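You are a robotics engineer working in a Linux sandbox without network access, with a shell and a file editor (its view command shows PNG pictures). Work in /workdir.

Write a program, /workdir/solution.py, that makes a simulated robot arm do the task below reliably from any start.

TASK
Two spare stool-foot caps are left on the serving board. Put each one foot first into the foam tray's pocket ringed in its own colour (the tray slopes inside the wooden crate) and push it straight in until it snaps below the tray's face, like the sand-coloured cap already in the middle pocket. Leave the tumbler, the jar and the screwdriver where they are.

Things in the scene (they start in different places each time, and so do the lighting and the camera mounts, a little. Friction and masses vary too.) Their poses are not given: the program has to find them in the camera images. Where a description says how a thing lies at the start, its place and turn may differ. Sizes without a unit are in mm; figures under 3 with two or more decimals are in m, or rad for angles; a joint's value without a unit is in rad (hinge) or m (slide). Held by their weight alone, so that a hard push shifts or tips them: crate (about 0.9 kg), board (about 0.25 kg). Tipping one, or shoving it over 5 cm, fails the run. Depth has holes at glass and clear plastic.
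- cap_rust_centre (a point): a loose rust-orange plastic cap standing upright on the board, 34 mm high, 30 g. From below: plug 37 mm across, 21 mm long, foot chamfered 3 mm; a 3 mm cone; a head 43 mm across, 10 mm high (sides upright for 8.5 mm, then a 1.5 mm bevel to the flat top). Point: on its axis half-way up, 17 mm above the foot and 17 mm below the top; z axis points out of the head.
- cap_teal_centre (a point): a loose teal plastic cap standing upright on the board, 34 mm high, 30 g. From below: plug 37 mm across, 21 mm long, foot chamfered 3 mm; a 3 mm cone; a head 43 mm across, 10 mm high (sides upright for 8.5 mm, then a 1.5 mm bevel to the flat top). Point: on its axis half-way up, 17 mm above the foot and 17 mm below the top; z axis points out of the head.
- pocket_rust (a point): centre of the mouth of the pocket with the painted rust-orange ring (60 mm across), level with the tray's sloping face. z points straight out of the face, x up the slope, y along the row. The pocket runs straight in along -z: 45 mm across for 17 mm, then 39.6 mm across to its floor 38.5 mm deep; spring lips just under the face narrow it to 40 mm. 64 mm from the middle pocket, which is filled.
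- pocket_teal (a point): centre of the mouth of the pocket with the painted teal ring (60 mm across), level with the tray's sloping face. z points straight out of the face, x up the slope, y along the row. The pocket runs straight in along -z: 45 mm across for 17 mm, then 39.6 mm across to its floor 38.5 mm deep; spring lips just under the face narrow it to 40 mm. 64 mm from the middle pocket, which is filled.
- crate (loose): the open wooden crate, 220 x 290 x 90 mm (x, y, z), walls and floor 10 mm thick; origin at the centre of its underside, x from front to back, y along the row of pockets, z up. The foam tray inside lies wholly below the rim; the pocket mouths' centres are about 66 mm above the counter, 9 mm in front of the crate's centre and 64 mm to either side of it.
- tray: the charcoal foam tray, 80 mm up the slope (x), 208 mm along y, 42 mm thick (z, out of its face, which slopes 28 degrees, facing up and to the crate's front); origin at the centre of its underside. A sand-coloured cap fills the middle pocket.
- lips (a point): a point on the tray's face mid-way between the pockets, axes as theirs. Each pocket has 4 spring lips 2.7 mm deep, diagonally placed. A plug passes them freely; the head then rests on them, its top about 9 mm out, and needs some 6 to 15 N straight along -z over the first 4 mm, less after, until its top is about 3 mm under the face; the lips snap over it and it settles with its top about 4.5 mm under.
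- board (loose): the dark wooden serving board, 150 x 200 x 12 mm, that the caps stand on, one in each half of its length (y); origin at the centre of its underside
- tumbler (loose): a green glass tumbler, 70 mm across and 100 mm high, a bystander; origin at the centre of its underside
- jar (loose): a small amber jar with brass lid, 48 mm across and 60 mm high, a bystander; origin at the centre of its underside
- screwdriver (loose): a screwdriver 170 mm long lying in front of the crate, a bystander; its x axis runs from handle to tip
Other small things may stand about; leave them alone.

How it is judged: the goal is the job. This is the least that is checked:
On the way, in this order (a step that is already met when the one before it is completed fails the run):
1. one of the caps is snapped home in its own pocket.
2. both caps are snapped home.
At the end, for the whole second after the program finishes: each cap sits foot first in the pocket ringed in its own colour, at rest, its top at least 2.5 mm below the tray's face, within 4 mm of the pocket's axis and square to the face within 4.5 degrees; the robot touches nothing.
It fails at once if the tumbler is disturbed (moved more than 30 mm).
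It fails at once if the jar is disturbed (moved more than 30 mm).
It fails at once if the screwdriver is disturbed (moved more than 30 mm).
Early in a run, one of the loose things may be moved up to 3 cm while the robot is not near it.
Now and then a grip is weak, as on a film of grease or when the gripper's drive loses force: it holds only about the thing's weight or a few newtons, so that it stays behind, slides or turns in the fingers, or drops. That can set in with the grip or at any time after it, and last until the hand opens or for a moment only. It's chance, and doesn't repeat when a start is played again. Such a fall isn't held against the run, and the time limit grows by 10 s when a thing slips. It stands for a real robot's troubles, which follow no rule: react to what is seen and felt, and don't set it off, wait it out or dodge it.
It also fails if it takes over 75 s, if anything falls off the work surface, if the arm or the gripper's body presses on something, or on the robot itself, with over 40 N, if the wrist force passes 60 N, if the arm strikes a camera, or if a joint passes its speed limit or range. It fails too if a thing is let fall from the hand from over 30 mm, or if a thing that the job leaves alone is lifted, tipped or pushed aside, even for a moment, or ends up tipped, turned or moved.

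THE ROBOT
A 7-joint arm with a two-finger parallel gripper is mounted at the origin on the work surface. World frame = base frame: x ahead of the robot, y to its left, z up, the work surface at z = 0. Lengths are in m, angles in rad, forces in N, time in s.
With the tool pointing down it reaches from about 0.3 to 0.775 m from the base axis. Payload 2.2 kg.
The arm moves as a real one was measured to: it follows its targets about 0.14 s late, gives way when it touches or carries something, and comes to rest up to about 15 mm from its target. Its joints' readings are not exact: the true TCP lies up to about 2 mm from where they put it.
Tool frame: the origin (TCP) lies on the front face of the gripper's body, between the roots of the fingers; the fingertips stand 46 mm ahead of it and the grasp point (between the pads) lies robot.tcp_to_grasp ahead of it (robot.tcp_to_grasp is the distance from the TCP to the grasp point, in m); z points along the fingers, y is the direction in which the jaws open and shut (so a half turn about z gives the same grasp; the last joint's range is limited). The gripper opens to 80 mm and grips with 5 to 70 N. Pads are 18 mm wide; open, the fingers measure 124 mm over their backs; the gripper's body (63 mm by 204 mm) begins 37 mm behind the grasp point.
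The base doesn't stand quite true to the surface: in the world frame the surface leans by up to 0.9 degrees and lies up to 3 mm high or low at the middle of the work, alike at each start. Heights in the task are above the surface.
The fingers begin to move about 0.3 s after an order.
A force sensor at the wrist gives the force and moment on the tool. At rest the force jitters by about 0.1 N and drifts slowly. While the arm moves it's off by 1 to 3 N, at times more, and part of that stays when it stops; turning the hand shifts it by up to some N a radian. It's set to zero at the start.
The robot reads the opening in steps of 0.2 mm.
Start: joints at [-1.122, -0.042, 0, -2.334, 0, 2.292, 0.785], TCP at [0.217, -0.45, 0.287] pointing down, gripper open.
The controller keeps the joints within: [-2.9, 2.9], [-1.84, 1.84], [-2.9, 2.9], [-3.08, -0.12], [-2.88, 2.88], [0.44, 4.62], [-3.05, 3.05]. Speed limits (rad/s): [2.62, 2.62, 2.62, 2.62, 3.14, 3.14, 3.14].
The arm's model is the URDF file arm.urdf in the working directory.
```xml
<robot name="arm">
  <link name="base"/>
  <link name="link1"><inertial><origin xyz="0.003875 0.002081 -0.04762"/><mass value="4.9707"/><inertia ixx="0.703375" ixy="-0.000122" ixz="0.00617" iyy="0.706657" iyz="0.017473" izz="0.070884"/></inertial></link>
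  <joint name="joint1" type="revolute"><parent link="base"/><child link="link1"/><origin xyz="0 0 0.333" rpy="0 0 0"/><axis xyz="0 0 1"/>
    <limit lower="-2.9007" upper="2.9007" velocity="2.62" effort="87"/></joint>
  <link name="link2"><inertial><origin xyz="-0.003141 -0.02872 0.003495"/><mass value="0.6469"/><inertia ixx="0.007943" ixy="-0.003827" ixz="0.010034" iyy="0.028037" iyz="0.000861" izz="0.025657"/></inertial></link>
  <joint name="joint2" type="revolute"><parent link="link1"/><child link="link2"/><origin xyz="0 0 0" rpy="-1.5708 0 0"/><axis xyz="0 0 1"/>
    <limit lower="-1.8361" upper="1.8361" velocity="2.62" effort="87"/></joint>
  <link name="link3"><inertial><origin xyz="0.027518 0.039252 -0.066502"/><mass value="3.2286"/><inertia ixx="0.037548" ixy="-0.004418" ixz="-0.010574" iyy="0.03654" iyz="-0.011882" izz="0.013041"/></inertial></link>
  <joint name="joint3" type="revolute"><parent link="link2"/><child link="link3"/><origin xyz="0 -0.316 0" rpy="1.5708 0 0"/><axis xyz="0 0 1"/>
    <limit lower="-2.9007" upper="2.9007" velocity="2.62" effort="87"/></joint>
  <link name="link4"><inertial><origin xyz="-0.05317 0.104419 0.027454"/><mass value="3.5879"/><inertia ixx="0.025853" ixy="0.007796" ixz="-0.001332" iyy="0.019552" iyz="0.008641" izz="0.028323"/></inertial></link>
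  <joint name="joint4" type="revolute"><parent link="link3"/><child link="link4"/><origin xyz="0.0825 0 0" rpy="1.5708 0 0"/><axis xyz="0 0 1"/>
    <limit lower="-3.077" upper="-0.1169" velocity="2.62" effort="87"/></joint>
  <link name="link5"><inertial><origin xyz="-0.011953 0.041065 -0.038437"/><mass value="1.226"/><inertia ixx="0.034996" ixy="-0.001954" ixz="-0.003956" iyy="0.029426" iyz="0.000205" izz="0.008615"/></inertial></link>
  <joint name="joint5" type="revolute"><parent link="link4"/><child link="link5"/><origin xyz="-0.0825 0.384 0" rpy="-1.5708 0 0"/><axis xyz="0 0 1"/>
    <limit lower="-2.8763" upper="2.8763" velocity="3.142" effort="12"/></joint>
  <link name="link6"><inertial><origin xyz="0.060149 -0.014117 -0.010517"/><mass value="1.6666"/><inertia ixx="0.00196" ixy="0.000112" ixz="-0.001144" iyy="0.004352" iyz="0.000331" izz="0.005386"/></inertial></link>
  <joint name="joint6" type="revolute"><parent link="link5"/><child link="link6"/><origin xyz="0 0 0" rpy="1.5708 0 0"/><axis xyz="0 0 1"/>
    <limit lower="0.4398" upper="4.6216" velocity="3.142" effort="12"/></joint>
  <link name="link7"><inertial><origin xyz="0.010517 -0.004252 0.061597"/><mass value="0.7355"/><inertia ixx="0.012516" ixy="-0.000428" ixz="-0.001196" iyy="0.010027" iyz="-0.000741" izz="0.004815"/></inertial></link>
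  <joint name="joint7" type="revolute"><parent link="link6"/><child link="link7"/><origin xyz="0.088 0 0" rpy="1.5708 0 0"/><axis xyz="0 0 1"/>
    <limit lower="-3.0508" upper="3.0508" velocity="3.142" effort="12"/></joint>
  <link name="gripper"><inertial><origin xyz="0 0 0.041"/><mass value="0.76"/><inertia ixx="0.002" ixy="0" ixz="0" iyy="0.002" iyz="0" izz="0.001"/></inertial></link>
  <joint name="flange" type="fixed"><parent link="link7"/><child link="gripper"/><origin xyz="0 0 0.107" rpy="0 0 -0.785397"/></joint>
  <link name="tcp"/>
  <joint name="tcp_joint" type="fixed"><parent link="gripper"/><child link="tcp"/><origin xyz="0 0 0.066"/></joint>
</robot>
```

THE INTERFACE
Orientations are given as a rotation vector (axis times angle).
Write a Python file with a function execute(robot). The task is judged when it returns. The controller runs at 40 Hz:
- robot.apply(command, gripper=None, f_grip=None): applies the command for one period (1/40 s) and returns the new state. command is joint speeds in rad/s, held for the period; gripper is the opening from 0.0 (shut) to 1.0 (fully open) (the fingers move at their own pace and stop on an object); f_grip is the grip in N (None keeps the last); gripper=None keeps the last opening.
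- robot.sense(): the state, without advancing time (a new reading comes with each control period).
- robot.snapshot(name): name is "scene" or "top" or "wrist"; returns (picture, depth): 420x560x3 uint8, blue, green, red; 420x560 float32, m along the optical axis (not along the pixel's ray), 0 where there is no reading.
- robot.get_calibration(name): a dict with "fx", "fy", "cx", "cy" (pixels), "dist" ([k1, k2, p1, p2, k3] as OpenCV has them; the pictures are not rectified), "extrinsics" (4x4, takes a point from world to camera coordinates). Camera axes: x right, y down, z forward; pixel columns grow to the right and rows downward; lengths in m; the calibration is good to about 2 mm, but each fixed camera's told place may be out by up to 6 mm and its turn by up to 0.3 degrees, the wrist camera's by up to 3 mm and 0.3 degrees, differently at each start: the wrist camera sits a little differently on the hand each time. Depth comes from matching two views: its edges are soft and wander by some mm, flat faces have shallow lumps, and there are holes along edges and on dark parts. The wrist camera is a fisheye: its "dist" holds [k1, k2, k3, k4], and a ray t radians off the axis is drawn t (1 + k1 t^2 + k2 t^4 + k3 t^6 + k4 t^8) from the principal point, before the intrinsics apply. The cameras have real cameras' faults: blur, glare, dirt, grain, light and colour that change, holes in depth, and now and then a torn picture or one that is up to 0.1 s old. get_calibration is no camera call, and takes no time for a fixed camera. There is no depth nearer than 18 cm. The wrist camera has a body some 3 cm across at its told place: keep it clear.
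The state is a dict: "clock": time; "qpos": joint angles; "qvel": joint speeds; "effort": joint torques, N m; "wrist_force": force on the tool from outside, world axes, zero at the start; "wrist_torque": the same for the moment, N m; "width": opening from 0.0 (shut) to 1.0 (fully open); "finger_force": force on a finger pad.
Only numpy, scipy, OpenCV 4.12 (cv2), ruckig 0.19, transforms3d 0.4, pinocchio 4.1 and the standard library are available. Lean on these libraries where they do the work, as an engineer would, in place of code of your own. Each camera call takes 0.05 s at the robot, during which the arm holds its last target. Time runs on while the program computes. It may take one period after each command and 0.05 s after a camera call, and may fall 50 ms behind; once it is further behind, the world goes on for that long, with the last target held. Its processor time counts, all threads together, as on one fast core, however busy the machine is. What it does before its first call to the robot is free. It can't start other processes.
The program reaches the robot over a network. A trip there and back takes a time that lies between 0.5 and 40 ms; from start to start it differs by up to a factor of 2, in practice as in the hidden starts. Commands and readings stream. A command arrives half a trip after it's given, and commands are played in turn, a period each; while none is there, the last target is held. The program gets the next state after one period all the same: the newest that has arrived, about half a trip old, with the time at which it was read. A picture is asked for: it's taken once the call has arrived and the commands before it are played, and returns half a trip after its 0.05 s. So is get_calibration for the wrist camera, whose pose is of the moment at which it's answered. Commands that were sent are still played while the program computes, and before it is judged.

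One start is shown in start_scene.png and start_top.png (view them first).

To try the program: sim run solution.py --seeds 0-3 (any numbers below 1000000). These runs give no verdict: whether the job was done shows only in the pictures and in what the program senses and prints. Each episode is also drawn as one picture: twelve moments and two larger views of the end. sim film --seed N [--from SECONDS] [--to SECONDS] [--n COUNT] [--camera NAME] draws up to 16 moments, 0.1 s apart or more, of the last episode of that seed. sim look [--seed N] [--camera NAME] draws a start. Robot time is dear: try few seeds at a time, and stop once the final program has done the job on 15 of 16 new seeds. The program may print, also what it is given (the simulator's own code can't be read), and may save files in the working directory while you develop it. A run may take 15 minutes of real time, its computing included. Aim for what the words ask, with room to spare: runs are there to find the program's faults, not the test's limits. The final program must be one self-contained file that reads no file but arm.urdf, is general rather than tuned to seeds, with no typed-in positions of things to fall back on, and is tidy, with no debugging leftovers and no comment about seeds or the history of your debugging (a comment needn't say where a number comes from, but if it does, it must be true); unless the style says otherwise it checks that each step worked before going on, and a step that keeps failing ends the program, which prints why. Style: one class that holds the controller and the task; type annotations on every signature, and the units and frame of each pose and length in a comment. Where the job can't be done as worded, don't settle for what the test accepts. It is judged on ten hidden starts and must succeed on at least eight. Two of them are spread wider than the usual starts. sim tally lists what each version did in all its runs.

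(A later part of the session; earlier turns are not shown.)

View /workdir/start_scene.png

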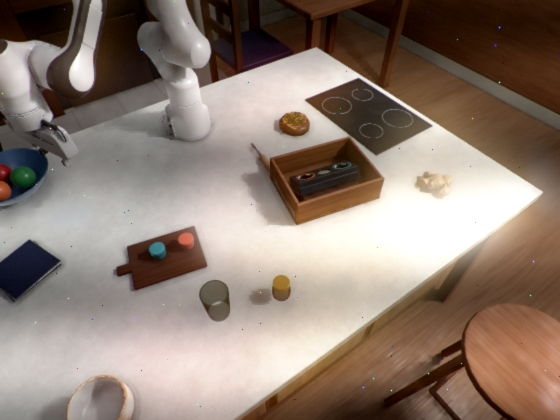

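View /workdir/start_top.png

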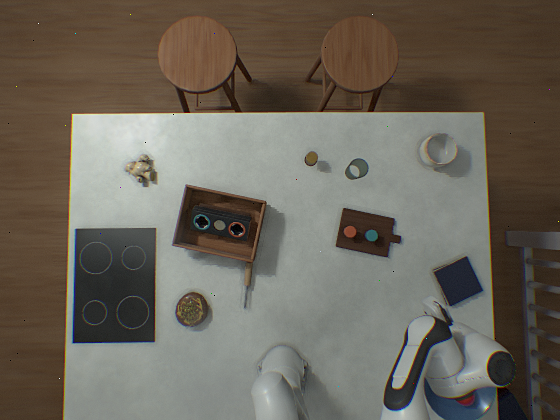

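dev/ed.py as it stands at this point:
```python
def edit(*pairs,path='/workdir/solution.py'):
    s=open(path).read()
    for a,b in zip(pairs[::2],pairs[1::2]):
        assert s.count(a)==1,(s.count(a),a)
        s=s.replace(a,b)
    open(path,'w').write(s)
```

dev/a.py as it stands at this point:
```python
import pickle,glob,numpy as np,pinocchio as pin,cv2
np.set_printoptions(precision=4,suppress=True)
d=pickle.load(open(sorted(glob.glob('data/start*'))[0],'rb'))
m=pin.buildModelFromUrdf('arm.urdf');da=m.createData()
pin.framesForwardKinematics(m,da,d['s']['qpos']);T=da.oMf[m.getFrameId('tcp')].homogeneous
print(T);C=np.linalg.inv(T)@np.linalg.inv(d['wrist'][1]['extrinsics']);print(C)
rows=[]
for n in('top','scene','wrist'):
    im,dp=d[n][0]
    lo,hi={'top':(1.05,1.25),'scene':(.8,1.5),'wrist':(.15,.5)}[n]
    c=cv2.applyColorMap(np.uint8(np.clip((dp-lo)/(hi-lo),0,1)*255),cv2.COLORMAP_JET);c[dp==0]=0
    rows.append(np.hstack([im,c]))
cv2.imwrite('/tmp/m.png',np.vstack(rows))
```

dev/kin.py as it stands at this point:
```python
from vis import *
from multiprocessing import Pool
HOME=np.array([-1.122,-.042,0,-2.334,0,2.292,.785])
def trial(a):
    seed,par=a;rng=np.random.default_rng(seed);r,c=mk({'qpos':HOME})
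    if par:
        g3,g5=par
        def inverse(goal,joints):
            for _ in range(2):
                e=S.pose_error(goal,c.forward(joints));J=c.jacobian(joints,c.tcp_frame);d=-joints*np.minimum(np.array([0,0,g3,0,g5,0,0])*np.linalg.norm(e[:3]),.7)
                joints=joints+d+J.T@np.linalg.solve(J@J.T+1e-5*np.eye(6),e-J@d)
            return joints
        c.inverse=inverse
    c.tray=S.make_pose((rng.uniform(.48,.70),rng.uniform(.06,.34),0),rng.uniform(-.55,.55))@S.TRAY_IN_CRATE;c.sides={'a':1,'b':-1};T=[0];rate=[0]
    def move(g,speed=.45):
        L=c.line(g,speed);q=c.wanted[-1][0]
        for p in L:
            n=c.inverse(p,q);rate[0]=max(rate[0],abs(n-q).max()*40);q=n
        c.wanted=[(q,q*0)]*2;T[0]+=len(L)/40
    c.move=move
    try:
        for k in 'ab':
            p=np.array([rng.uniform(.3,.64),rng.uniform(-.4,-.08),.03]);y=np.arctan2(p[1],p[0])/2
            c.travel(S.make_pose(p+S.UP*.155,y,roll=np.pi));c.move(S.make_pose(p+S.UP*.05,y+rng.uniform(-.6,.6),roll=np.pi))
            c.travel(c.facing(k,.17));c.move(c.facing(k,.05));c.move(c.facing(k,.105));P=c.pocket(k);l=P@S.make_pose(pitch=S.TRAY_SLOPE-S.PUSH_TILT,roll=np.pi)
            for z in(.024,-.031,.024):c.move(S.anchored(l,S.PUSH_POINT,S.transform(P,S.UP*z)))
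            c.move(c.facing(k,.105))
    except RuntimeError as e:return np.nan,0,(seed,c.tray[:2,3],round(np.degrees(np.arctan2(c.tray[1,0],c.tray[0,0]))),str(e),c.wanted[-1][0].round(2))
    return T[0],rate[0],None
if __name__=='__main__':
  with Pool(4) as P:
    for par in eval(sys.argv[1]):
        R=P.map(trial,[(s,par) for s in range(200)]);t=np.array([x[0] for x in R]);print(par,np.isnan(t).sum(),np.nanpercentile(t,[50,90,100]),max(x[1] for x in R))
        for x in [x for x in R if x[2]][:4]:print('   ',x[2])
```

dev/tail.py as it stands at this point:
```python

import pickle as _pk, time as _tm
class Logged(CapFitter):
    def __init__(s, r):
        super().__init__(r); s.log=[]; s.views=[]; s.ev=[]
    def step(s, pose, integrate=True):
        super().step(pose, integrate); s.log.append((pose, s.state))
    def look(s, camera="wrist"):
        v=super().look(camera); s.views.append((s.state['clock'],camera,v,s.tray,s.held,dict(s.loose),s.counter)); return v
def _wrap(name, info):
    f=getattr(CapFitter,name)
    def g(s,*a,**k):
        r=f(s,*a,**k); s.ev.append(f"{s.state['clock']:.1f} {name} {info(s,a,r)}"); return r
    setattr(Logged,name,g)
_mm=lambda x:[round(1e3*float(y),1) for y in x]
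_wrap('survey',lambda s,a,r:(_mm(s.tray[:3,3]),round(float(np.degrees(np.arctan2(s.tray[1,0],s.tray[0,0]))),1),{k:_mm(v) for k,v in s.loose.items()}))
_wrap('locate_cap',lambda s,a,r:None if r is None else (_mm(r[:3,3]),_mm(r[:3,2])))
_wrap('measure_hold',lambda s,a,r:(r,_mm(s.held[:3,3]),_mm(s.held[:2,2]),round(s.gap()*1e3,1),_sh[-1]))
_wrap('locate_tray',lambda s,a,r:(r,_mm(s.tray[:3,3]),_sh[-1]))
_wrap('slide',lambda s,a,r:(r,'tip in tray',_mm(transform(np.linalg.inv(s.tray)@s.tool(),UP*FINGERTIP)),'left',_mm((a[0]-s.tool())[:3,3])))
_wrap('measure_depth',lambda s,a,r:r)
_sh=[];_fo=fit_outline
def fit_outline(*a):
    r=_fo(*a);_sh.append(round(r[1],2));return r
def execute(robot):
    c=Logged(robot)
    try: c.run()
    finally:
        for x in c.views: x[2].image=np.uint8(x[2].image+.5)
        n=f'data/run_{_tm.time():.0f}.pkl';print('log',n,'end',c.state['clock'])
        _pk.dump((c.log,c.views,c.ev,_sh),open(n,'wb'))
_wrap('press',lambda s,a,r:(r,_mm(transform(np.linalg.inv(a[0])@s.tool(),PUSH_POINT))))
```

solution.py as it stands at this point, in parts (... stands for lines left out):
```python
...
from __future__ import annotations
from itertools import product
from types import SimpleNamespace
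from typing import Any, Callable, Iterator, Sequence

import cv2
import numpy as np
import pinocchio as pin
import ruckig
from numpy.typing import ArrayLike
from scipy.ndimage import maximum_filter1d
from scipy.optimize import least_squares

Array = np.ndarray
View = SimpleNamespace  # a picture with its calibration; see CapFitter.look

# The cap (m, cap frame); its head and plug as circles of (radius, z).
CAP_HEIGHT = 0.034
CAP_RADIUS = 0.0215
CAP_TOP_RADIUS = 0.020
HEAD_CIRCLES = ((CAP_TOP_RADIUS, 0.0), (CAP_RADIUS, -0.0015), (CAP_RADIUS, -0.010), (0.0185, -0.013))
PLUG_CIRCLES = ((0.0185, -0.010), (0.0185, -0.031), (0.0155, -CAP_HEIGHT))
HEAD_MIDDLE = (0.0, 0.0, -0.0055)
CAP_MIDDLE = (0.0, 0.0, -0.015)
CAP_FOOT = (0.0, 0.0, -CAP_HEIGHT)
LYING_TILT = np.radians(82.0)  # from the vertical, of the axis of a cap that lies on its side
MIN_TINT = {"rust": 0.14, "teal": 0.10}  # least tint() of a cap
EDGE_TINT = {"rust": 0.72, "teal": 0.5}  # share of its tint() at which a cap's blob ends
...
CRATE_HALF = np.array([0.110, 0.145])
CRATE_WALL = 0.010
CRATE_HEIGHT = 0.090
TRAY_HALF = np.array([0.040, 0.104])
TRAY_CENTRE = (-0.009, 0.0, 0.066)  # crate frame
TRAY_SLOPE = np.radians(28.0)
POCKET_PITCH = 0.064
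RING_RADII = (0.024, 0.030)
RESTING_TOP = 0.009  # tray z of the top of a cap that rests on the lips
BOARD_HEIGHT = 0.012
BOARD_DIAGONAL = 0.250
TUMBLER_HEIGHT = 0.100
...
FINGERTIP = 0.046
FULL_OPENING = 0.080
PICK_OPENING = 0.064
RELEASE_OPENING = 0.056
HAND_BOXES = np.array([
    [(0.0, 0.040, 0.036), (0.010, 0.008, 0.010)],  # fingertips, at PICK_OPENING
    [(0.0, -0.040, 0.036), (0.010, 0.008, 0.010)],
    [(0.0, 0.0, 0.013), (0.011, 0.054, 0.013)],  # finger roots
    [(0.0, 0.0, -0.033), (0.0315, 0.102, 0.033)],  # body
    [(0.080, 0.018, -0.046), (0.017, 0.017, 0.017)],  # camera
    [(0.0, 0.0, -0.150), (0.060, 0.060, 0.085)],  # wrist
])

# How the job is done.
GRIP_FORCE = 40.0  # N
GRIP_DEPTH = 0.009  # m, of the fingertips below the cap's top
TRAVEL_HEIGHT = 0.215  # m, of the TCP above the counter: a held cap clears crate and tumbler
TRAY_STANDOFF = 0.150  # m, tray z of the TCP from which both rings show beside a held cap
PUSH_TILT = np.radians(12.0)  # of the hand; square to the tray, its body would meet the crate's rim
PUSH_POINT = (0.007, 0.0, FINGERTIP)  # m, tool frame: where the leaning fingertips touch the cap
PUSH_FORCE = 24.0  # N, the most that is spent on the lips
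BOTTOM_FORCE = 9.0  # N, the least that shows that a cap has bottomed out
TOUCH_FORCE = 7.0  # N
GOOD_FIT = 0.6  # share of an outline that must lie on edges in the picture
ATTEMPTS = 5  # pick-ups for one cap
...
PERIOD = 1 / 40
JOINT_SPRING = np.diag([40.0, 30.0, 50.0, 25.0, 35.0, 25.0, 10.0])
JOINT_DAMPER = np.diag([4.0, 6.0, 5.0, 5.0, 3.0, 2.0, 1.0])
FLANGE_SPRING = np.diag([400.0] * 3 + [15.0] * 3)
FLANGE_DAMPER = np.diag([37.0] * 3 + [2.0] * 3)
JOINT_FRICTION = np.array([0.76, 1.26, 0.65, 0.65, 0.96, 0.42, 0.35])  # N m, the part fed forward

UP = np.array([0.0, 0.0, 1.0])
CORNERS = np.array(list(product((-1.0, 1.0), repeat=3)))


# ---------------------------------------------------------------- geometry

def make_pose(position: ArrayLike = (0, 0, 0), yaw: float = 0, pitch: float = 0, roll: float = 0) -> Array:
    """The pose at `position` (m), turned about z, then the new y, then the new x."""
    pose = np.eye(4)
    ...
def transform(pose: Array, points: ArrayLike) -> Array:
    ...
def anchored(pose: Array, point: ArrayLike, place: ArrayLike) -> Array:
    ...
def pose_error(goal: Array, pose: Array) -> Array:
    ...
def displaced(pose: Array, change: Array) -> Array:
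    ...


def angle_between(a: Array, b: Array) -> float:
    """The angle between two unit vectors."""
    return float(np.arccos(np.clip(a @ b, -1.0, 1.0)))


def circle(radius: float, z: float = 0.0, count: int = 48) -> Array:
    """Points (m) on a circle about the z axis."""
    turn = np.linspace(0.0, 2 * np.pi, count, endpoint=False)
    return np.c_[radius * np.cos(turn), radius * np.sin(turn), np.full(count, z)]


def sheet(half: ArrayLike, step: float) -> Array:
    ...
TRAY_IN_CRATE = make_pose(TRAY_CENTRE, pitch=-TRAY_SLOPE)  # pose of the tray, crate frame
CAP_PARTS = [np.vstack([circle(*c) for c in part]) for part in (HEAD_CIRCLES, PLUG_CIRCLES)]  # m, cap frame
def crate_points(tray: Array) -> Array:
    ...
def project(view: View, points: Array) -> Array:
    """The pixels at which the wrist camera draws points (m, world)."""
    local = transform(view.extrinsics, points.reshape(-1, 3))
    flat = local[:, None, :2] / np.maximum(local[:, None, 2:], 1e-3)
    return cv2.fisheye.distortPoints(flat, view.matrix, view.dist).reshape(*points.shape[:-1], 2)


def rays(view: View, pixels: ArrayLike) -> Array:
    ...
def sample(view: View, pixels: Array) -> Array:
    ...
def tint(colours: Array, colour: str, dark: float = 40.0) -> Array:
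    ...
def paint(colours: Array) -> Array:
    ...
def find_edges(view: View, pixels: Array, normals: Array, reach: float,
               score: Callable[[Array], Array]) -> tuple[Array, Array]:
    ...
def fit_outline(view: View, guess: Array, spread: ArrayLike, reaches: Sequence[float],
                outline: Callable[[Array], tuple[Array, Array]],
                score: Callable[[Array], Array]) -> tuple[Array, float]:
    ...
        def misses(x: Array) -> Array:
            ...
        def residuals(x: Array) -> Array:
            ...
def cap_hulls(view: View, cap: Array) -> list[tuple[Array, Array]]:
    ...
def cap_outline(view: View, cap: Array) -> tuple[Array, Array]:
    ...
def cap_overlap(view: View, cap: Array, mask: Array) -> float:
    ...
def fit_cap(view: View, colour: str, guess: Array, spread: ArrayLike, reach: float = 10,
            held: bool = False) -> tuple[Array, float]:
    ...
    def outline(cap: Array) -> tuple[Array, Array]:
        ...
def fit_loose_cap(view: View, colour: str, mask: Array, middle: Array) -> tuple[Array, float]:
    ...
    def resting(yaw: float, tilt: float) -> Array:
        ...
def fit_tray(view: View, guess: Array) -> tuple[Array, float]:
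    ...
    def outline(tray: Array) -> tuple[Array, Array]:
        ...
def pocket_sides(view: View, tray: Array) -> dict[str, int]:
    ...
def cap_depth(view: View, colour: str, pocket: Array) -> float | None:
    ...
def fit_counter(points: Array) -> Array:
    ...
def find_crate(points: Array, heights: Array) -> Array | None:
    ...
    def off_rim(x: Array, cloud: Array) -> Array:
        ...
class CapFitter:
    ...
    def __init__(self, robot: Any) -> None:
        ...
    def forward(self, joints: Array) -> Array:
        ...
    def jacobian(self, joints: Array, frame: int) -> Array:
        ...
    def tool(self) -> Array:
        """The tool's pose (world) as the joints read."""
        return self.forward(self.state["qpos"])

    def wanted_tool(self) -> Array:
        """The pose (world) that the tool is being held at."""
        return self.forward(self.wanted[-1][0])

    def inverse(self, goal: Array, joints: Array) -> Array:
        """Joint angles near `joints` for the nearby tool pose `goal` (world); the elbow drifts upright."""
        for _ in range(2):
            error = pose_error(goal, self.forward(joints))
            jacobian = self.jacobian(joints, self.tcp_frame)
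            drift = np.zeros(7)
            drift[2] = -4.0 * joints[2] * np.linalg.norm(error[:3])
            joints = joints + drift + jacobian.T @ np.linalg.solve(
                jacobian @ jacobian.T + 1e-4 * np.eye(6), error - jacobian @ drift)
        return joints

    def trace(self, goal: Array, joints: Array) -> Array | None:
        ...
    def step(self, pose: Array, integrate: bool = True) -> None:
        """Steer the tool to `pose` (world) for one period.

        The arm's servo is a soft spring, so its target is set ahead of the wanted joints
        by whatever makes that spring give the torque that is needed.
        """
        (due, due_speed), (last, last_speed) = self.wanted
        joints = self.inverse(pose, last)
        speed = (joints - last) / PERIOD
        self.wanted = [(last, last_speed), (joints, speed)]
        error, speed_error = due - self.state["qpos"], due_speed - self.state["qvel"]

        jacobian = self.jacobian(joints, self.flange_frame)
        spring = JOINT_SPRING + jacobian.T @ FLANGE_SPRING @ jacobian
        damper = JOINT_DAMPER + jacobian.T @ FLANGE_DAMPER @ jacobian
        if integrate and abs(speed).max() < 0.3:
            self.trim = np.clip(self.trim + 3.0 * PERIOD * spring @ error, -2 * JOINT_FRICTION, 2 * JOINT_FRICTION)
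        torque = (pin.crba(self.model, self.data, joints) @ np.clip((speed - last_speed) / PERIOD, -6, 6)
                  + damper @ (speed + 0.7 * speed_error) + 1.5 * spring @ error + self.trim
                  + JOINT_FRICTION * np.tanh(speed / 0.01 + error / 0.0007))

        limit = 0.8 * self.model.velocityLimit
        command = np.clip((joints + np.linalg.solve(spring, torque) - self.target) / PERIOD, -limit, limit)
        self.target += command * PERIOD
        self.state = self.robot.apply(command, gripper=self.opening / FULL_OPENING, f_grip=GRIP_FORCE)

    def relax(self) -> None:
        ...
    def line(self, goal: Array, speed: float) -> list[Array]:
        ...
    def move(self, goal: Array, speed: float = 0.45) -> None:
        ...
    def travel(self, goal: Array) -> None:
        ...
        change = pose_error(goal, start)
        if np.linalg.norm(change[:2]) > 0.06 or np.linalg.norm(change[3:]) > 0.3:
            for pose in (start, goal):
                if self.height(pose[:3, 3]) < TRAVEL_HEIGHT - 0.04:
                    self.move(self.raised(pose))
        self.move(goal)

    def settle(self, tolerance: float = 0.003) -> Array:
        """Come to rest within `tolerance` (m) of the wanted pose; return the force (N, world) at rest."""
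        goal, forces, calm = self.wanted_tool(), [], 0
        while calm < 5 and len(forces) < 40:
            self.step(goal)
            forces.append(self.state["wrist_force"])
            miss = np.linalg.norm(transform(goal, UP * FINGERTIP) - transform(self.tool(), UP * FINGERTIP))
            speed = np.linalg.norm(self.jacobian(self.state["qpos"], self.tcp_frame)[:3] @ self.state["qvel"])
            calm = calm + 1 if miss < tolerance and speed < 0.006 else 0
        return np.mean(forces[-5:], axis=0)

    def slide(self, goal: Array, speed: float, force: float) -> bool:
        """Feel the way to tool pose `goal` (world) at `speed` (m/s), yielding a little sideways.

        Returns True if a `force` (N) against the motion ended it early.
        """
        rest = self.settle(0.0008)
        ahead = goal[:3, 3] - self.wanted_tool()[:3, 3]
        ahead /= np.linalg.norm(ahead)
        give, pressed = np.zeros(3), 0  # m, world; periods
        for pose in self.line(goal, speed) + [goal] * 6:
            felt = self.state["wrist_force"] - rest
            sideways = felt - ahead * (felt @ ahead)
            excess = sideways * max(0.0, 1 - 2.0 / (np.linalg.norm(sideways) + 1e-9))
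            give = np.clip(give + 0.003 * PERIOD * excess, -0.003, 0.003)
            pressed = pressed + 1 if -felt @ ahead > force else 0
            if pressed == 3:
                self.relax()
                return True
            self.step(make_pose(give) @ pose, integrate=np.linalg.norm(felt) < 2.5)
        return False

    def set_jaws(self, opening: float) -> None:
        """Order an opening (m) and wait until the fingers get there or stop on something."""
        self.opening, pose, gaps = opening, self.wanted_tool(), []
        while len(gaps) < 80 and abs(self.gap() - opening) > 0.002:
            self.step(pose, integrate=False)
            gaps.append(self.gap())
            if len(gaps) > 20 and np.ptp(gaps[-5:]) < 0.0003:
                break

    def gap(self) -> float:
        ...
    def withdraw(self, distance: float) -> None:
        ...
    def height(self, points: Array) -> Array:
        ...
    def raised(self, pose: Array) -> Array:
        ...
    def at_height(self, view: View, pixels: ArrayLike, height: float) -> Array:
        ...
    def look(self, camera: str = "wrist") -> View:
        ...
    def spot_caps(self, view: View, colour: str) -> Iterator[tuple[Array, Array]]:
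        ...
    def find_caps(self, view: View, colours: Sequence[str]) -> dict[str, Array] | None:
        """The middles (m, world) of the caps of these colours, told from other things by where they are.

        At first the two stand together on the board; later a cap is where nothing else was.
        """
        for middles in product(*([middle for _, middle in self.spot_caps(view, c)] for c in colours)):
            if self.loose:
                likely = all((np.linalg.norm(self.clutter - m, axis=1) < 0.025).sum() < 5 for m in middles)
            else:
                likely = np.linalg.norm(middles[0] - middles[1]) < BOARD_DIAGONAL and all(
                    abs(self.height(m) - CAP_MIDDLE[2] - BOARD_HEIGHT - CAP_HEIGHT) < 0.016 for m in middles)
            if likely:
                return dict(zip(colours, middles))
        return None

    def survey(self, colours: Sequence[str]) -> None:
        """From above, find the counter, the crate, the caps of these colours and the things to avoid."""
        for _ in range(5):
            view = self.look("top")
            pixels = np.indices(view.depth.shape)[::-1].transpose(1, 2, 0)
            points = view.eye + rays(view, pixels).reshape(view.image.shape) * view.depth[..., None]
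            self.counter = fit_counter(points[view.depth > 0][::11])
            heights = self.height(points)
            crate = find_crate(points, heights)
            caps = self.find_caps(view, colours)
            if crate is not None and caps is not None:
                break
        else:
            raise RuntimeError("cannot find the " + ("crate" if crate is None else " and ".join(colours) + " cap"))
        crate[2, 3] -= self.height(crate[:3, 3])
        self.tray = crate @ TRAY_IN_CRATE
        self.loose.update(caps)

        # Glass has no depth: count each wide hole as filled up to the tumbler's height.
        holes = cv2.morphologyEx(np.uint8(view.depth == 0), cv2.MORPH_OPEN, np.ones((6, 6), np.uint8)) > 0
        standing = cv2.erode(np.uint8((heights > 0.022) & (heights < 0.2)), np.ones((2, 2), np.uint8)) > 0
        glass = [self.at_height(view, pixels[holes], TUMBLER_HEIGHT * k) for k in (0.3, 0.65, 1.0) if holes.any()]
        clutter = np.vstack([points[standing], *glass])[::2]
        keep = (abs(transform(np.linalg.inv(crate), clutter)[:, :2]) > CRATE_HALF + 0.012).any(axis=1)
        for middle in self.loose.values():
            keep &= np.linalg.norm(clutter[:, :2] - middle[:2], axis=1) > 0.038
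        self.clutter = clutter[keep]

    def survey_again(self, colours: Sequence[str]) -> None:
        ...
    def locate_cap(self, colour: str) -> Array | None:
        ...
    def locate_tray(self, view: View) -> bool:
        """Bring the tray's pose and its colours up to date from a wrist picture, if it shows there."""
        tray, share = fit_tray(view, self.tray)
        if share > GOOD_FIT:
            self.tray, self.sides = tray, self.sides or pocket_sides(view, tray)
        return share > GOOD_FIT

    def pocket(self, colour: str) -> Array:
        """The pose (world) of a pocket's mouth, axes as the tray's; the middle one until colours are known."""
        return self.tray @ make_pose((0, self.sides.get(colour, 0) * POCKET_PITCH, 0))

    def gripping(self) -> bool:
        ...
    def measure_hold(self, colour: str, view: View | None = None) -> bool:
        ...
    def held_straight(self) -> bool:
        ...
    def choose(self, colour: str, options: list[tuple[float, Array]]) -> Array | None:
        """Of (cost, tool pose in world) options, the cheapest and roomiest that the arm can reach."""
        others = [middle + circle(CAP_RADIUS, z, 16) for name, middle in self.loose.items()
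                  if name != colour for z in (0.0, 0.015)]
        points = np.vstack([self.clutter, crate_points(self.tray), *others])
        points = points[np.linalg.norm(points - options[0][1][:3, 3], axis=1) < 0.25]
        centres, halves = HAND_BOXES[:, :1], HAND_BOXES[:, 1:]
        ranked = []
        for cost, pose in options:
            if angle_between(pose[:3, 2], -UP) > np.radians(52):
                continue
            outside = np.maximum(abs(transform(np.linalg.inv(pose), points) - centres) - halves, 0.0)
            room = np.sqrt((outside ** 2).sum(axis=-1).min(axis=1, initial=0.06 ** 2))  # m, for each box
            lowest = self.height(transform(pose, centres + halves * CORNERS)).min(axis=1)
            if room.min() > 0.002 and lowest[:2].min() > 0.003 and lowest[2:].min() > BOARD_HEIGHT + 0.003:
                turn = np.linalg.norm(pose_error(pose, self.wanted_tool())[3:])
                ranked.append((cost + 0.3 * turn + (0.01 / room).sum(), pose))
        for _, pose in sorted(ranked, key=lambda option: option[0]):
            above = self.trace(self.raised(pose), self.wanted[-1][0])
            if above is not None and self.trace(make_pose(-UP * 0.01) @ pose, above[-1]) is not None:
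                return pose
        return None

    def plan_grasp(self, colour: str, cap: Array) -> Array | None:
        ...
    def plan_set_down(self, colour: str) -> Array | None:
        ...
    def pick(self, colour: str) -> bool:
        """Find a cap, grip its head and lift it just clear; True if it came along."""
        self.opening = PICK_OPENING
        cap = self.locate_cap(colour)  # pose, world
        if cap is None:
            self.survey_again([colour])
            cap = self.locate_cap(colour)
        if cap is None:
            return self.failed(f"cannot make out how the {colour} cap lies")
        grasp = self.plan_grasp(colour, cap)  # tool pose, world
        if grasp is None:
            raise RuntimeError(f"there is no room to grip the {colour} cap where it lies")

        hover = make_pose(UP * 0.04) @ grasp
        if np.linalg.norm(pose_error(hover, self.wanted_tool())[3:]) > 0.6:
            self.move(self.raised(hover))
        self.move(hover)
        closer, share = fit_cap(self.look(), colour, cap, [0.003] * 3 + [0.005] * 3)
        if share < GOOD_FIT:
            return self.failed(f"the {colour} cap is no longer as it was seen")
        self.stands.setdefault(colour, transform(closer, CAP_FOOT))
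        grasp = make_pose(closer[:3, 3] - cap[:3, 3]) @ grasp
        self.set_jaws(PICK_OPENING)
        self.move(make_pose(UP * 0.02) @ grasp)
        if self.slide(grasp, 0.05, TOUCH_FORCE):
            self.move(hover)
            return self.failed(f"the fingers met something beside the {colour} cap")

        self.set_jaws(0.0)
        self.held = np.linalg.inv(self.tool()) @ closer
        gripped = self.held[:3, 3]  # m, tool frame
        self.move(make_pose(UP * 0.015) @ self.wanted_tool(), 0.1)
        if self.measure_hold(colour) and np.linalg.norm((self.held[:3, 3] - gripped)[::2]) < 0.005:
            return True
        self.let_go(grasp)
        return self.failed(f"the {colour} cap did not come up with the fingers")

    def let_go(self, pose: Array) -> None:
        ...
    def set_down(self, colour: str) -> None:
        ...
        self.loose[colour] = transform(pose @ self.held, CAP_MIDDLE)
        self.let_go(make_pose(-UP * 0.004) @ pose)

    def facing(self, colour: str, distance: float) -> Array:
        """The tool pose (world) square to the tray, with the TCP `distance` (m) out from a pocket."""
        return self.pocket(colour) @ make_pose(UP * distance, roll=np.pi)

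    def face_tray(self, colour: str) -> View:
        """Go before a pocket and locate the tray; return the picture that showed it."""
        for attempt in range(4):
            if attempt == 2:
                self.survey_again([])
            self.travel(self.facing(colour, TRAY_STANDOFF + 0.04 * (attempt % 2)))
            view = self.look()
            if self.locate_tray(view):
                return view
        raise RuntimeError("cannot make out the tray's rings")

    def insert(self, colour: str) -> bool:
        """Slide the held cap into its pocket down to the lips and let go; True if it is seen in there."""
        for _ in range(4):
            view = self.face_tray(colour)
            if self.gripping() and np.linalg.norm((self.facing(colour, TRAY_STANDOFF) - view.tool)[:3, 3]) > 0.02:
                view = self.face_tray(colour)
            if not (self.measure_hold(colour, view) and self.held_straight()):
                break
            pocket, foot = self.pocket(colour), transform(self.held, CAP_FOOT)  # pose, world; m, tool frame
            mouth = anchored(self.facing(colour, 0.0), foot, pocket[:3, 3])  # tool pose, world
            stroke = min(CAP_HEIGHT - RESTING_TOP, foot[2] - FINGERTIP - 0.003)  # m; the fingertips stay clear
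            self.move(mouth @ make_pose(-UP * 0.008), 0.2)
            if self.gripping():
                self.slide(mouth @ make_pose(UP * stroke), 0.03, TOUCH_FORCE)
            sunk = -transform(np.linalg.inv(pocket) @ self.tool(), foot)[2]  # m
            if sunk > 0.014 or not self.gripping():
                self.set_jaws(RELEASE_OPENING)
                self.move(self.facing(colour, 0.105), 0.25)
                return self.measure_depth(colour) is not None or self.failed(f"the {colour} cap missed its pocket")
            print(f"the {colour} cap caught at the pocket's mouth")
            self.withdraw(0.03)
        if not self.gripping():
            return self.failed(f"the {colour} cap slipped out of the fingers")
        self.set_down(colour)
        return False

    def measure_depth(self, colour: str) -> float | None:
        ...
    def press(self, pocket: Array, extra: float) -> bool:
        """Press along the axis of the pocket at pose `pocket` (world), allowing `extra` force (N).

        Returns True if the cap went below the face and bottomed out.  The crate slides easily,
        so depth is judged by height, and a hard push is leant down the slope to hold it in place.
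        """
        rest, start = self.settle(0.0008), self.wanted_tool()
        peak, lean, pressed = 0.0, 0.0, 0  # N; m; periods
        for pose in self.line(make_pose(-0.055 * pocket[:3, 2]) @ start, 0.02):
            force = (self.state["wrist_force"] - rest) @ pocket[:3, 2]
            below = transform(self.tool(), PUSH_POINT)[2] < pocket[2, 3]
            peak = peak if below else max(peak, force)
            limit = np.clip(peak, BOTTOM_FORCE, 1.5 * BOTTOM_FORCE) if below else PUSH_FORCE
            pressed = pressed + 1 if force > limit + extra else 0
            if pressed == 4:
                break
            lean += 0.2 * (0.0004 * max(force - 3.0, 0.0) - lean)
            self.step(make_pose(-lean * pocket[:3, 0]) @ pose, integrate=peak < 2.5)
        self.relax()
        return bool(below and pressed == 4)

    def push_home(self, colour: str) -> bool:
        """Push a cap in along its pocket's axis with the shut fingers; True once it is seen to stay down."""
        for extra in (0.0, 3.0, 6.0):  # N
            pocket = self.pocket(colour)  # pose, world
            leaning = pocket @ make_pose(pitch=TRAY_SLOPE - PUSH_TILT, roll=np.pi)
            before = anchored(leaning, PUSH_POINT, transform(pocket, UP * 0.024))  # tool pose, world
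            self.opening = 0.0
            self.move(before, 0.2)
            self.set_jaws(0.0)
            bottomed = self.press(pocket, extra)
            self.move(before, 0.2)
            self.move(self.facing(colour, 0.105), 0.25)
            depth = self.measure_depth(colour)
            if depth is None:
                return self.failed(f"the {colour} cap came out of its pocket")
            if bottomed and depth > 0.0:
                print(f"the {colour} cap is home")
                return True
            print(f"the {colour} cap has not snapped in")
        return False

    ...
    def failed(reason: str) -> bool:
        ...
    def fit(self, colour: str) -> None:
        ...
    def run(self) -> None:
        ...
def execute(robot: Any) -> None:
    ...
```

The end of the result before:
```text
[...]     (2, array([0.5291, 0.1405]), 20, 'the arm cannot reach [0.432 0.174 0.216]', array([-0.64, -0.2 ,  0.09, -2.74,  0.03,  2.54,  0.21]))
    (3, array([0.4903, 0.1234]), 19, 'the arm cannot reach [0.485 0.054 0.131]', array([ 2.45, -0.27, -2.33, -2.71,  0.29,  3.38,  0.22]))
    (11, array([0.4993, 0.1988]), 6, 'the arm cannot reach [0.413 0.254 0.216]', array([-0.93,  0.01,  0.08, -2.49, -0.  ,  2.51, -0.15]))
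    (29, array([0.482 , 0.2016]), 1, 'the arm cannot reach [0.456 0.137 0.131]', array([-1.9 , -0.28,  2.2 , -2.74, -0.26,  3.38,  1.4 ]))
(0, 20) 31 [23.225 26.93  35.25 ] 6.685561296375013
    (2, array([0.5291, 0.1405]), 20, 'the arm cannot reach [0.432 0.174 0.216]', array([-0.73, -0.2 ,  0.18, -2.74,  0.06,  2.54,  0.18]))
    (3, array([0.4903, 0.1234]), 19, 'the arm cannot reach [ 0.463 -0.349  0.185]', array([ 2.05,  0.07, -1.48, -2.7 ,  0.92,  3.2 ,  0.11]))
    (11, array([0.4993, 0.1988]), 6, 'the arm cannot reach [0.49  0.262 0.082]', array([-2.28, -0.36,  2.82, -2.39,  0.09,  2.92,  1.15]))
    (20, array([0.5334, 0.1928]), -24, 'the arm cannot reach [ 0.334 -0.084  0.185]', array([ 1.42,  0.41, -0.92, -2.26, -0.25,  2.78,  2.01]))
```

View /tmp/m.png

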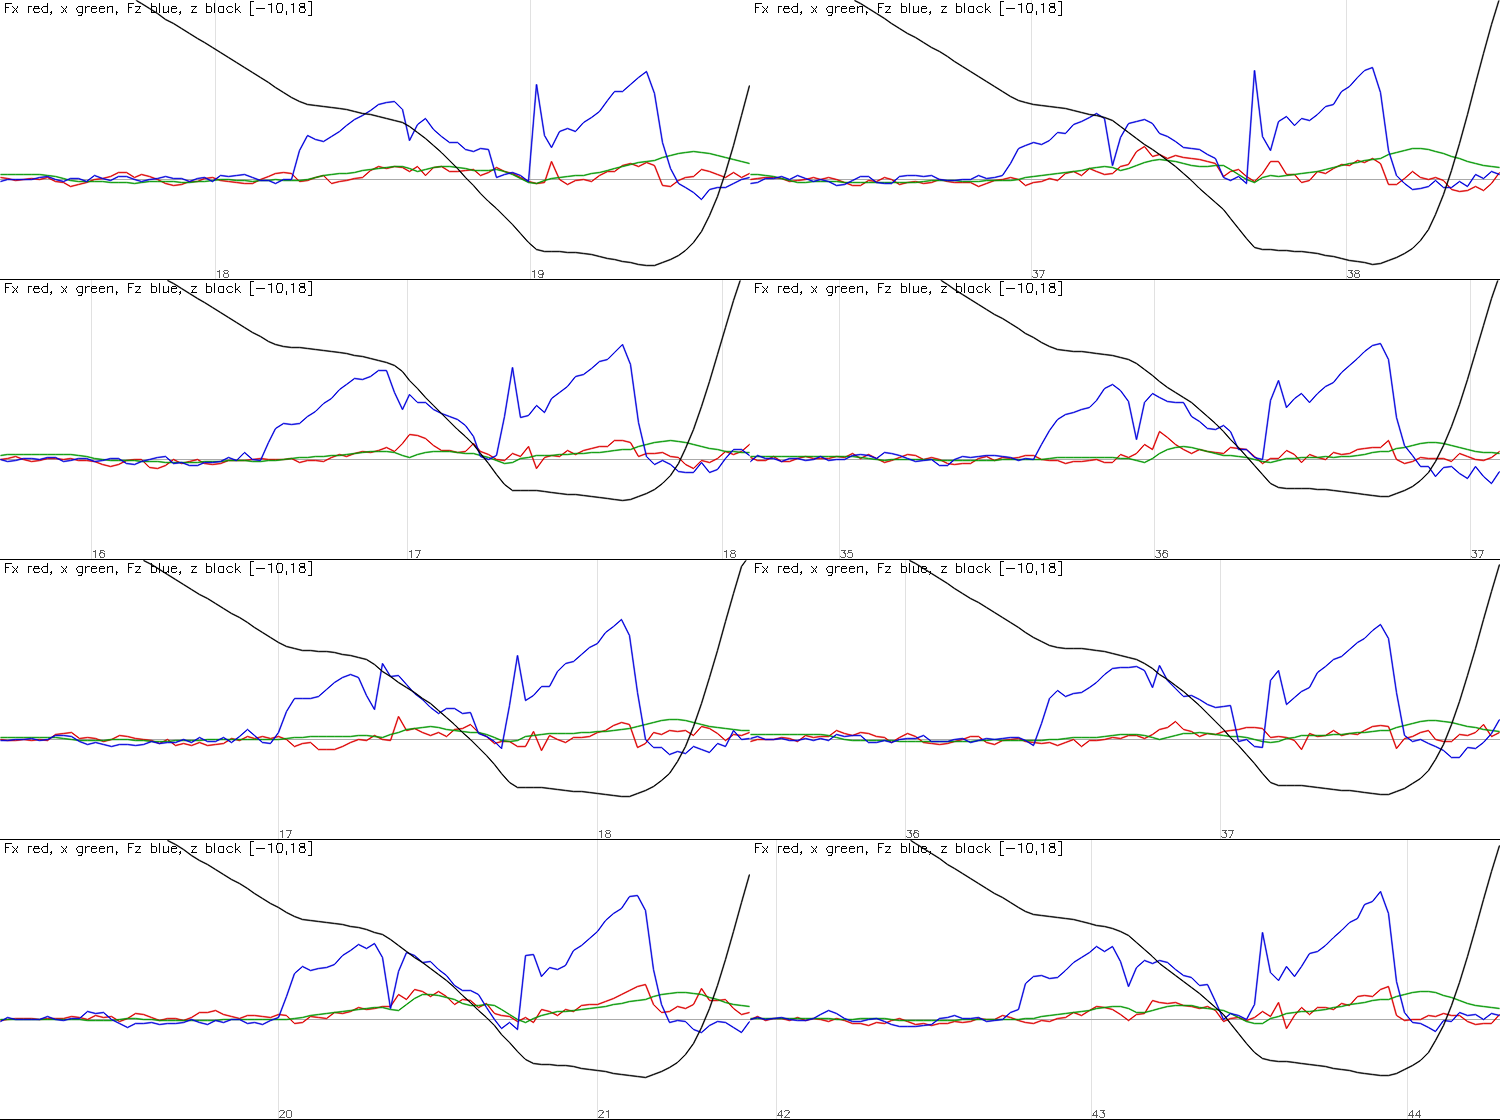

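```bash
cd /workdir/dev; python3 - <<'E'
from ed import edit
s=open('../solution.py').read()
def between(a,b):return s[s.index(a):s.index(b)]
edit(between('    def inverse(','        speed = (joints - last) / PERIOD'),
'''    def inverse(self, goal: Array, joints: Array, rounds: int = 2) -> Array:
        """Joint angles for the tool pose `goal` (world), by damped Newton steps from `joints`."""
        for _ in range(rounds):
            error = pose_error(goal, self.forward(joints))
            jacobian = self.jacobian(joints, self.tcp_frame)
            change = jacobian.T @ np.linalg.solve(jacobian @ jacobian.T + 1e-5 * np.eye(6), error)
            joints = joints + change / max(1.0, abs(change).max() / 0.4)
        return joints

    def usable(self, path: Array, goal: Array) -> bool:
        """Whether a path of joint angles stays in range and ends at the tool pose `goal` (world)."""
        room = np.minimum(path - self.model.lowerPositionLimit, self.model.upperPositionLimit - path)
        return bool((room >= np.minimum(0.1, room[0] - 0.02)).all()
                    and np.linalg.norm(pose_error(goal, self.forward(path[-1]))) < 0.0005)

    def trace(self, goal: Array, joints: Array, count: int = 24) -> Array | None:
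        """The path of joint angles that takes the tool straight from `joints` to pose `goal` (world)."""
        start, path = self.forward(joints), [joints]
        change = pose_error(goal, start)
        for part in np.linspace(0, 1, count + 1)[1:]:
            path.append(self.inverse(displaced(start, part * change), path[-1], 3))
        return np.array(path) if self.usable(np.array(path), goal) else None

    def route(self, goal: Array, then: Sequence[Array]) -> Array | None:
        """A path of joint angles to tool pose `goal` (world) that does not sag on the way.

        It ends in a posture from which the tool goes easily straight on through the poses `then`
        (world): with the hand leaning to the tray, the obvious posture is close to a singularity.
        """
        start = self.wanted[-1][0]
        bearing = np.arctan2(goal[1, 3], goal[0, 3])
        twist = np.pi / 4 + bearing - np.arctan2(goal[1, 0], goal[0, 0])
        paths = [self.trace(goal, start)]
        for elbow, wrist in product((0.0, -0.8, 0.8), (0.0, -1.3, 1.3)):
            end = self.inverse(goal, np.array([bearing - elbow, 0.3, elbow, -2.2, wrist, 2.6, twist - wrist]), 14)
            end[6] = (end[6] + np.pi) % (2 * np.pi) - np.pi
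            paths.append(np.linspace(start, end, 25))
        best, least = None, np.inf
        for path in paths:
            if path is None or not self.usable(path, goal):
                continue
            cost, leg = swings(path).sum() + 0.4 * (path[-1, 2] ** 2 + path[-1, 4] ** 2), path
            for pose in then:
                leg = self.trace(pose, leg[-1], 8) if cost < least else None
                cost += np.inf if leg is None else 2 * swings(leg).sum()
            if cost < least:
                lowest = [transform(self.forward(joints), HAND_CORNERS)[..., 2].min() for joints in path]
                if min(lowest) > min(lowest[0], lowest[-1]) - 0.012:
                    best, least = path, cost
        return best

    def step(self, joints: Array, integrate: bool = True) -> None:
        """Steer the arm to these joint angles for one period.

        The arm's servo is a soft spring, so its target is set ahead of the wanted joints
        by whatever makes that spring give the torque that is needed.
        """
        (due, due_speed), (last, last_speed) = self.wanted
''',
between('    def line(','    def settle('),
'''    def timed(self, path: Array | None, speed: float) -> Array:
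        """Joint angles, one row a period, that run along `path` with the TCP at up to `speed` (m/s)."""
        if path is None:
            raise RuntimeError("the arm cannot reach where it has to go")
        places = np.array([self.forward(joints)[:3, 3] for joints in path])  # m, world
        lengths, turns = np.linalg.norm(np.diff(places, axis=0), axis=1) + 1e-6, swings(path) + 1e-6
        progress = np.r_[0, np.cumsum(np.maximum(lengths / speed, turns / 1.4))]  # s at full speed
        order, profile = ruckig.InputParameter(1), ruckig.Trajectory(1)
        order.current_position, order.target_position, order.max_velocity = [0.0], [progress[-1]], [1.0]
        order.max_acceleration = [progress[-1] * min(0.9 / lengths.sum(), 3.5 / turns.sum())]
        order.max_jerk = [6 * order.max_acceleration[0]]
        ruckig.Ruckig(1).calculate(order, profile)
        times = np.minimum(np.arange(PERIOD, profile.duration + PERIOD, PERIOD), profile.duration)
        return CubicSpline(progress, path)([profile.at_time(t)[0][0] for t in times])

    def line(self, goal: Array, speed: float) -> Array:
        """Joint angles, one row a period, straight to tool pose `goal` (world) at up to `speed` (m/s)."""
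        return self.timed(self.trace(goal, self.wanted[-1][0]), speed)

    def shifted(self, joints: Array, shift: Array) -> Array:
        """The joint angles that put the tool a small `shift` (m, world) from where `joints` put it."""
        return self.inverse(make_pose(shift) @ self.forward(joints), joints)

    def follow(self, steps: Array) -> None:
        """Run through timed joint angles in free space."""
        rest = np.array(self.state["wrist_force"])
        for joints in steps:
            self.step(joints)
            if np.linalg.norm(self.state["wrist_force"]) > np.linalg.norm(rest) + 25.0:
                raise RuntimeError("the hand ran into something")

    def move(self, goal: Array, speed: float = TRAVEL_SPEED) -> None:
        """Move straight to tool pose `goal` (world) at up to `speed` (m/s)."""
        self.follow(self.line(goal, speed))

    def travel(self, goal: Array, then: Sequence[Array] = ()) -> None:
        """Move to tool pose `goal` (world), clear above everything, ready for the poses `then` (world)."""
        start = self.wanted_tool()
        change = pose_error(goal, start)
        if np.linalg.norm(change[:2]) < 0.06 and np.linalg.norm(change[3:5]) < 0.3:
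            path = self.trace(goal, self.wanted[-1][0])
            if path is not None:
                return self.follow(self.timed(path, TRAVEL_SPEED))
        if self.height(start[:3, 3]) < TRAVEL_HEIGHT - 0.04:
            self.move(self.raised(start))
        if self.height(goal[:3, 3]) < TRAVEL_HEIGHT - 0.04:
            self.follow(self.timed(self.route(self.raised(goal), [goal, *then]), TRAVEL_SPEED))
            self.move(goal)
        else:
            self.follow(self.timed(self.route(goal, then), TRAVEL_SPEED))

''',
'            self.step(goal)\n','            self.step(self.wanted[-1][0])\n',
'''        for pose in self.line(goal, speed) + [goal] * 6:
''','''        for joints in np.pad(self.line(goal, speed), ((0, 6), (0, 0)), "edge"):
''','self.step(make_pose(give) @ pose,','self.step(self.shifted(joints, give),',
'self.opening, pose, gaps = opening, self.wanted_tool(), []','self.opening, gaps = opening, []',
'self.step(pose, integrate=False)','self.step(self.wanted[-1][0], integrate=False)',
'from scipy.ndimage','from scipy.interpolate import CubicSpline\nfrom scipy.ndimage',
'CORNERS = np.array(list(product((-1.0, 1.0), repeat=3)))\n','',
'''  # wrist
])
''','''  # wrist
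])
HAND_CORNERS = HAND_BOXES[:, :1] + HAND_BOXES[:, 1:] * list(product((-1, 1), repeat=3))
''','transform(pose, centres + halves * CORNERS)','transform(pose, HAND_CORNERS)',
'TRAY_STANDOFF = 0.150','TRAVEL_SPEED = 0.5  # m/s\nTRAY_STANDOFF = 0.165',
'PUSH_TILT = ','CHECK_STANDOFF = 0.105  # m, tray z of the TCP from which a filled pocket is checked\nPUSH_TILT = ',
'''def circle(''','''def swings(path: Array) -> Array:
    """For each step of a path of joint angles, the largest turn of any joint."""
    return abs(np.diff(path, axis=0)).max(axis=1)


def circle(''',
'''option[0]):
            above = self.trace(self.raised(pose), self.wanted[-1][0])
            if above is not None and self.trace(make_pose(-UP * 0.01) @ pose, above[-1]) is not None:
''','''option[0])[:30]:
            if self.route(self.raised(pose), [make_pose(-UP * 0.01) @ pose]) is not None:
''',
between('        peak, lean, pressed = 0.0','    def push_home('),
'''        peak, pressed, passed = 0.0, 0, False  # N; periods; whether the lips' hardest part is over
        lean, touched = 0.0, -np.inf  # m, down the slope; m, of the fingers above the mouth on meeting the cap
        for joints in self.line(make_pose(-0.055 * pocket[:3, 2]) @ start, 0.02):
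            force = (self.state["wrist_force"] - rest) @ pocket[:3, 2]
            above = transform(self.tool(), PUSH_POINT)[2] - pocket[2, 3]
            touched = max(touched, above) if force > 4.0 else touched
            passed = above < np.clip(touched - 0.007, -0.001, 0.003)
            peak = peak if passed else max(peak, force)
            limit = np.clip(peak, BOTTOM_FORCE, 1.5 * BOTTOM_FORCE) if passed else PUSH_FORCE
            pressed = pressed + 1 if force > limit + extra else 0
            if pressed == 4:
                break
            lean += 0.2 * (0.0004 * max(force - 3.0, 0.0) - lean)
            self.step(self.shifted(joints, -lean * pocket[:3, 0]), integrate=max(peak, force) < 2.5)
        self.relax()
        return bool(passed and pressed == 4)

''',
'''            pocket = self.pocket(colour)  # pose, world
            leaning = pocket @ make_pose(pitch=TRAY_SLOPE - PUSH_TILT, roll=np.pi)
            before = anchored(leaning, PUSH_POINT, transform(pocket, UP * 0.024))  # tool pose, world
''','''            before = self.leaning(colour, 0.022)  # tool pose, world
''','self.press(pocket, extra)','self.press(self.pocket(colour), extra)',
'''    def face_tray(''','''    def leaning(self, colour: str, distance: float) -> Array:
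        """The tool pose (world) for pushing, with the fingertips `distance` (m) out from a pocket."""
        pocket = self.pocket(colour)
        return anchored(pocket @ make_pose(pitch=TRAY_SLOPE - PUSH_TILT, roll=np.pi),
                        PUSH_POINT, transform(pocket, UP * distance))

    def face_tray(''',
'''            self.travel(self.facing(colour, TRAY_STANDOFF + 0.04 * (attempt % 2)))
''','''            self.travel(self.facing(colour, TRAY_STANDOFF + 0.04 * (attempt % 2)),
                        [self.facing(colour, FINGERTIP), self.leaning(colour, 0.0)])
''',
'                self.move(self.facing(colour, 0.105), 0.25)','                self.move(self.facing(colour, CHECK_STANDOFF), 0.25)',
'self.move(self.facing(colour, 0.105), 0.25)','self.move(self.facing(colour, CHECK_STANDOFF), 0.25)',
'''    """The pixels at which the wrist camera draws points (m, world)."""
    local = transform(view.extrinsics, points.reshape(-1, 3))
    flat = local[:, None, :2] / np.maximum(local[:, None, 2:], 1e-3)
    return cv2.fisheye.distortPoints(flat, view.matrix, view.dist).reshape(*points.shape[:-1], 2)
''','''    """The pixels at which the camera draws points (m, world)."""
    local = transform(view.extrinsics, points.reshape(-1, 3))[:, None]
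    if view.fisheye:
        pixels = cv2.fisheye.distortPoints(local[..., :2] / np.maximum(local[..., 2:], 1e-3), view.matrix, view.dist)
    else:
        pixels = cv2.projectPoints(local, np.zeros(3), np.zeros(3), view.matrix, view.dist)[0]
    return pixels.reshape(*points.shape[:-1], 2)
''',
'''        self.tray = crate @ TRAY_IN_CRATE
''','''        self.tray = crate @ TRAY_IN_CRATE
        self.sides = self.sides or pocket_sides(view, self.tray)
''','tray, self.sides or pocket_sides(view, tray)','tray, pocket_sides(view, tray)',
"; the middle one until colours are known.",".",'self.sides.get(colour, 0)','self.sides[colour]',
'- view.tool)[:3, 3]) > 0.02:','- view.tool)[:3, 3]) > 0.045:',
'''        if np.linalg.norm(pose_error(hover, self.wanted_tool())[3:]) > 0.6:
            self.move(self.raised(hover))
        self.move(hover)
''','''        self.travel(hover, [grasp])
''',
'np.linalg.norm(self.clutter - m, axis=1) < 0.025).sum() < 5','np.linalg.norm((self.clutter - m)[:, :2], axis=1) < 0.012).sum() < 5',
)
E
cd ..; python3 - <<'E'
import re
s=open('dev/kin.py').read()
s=s[:s.index('    if par:')]+s[s.index('    c.tray=S.make'):]
s=s[:s.index('    def move(')]+'''    def follow(L):
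        rate[0]=max(rate[0],abs(np.diff(L,axis=0)).max(initial=0)*40);c.wanted=[(L[-1],L[-1]*0)]*2;T[0]+=len(L)/40
    c.follow=follow
'''+s[s.index('    try:'):]
s=s.replace('c.travel(c.facing(k,.17));','c.travel(c.facing(k,.165),[c.facing(k,.046),c.leaning(k,0)]);c.tray=S.make_pose(np.r_[rng.uniform(-.02,.02,2),0]*(k=="a"))@c.tray;')
open('dev/kin.py','w').write(s)
s=open('dev/tail.py').read().replace('s.log.append((pose,','s.log.append((s.forward(pose),');open('dev/tail.py','w').write(s)
E
time OMP_NUM_THREADS=1 python3 dev/kin.py "[None]"
```

```text
None 1 [21.35 22.28 23.7 ] 1.7304940995420193
    (3, array([0.4895, 0.1098]), 19, 'the arm cannot reach where it has to go', array([ 0.52,  0.17, -0.19, -2.77, -0.09,  3.43,  0.89]))

real	0m5.766s
user	0m19.381s
sys	0m0.138s
```

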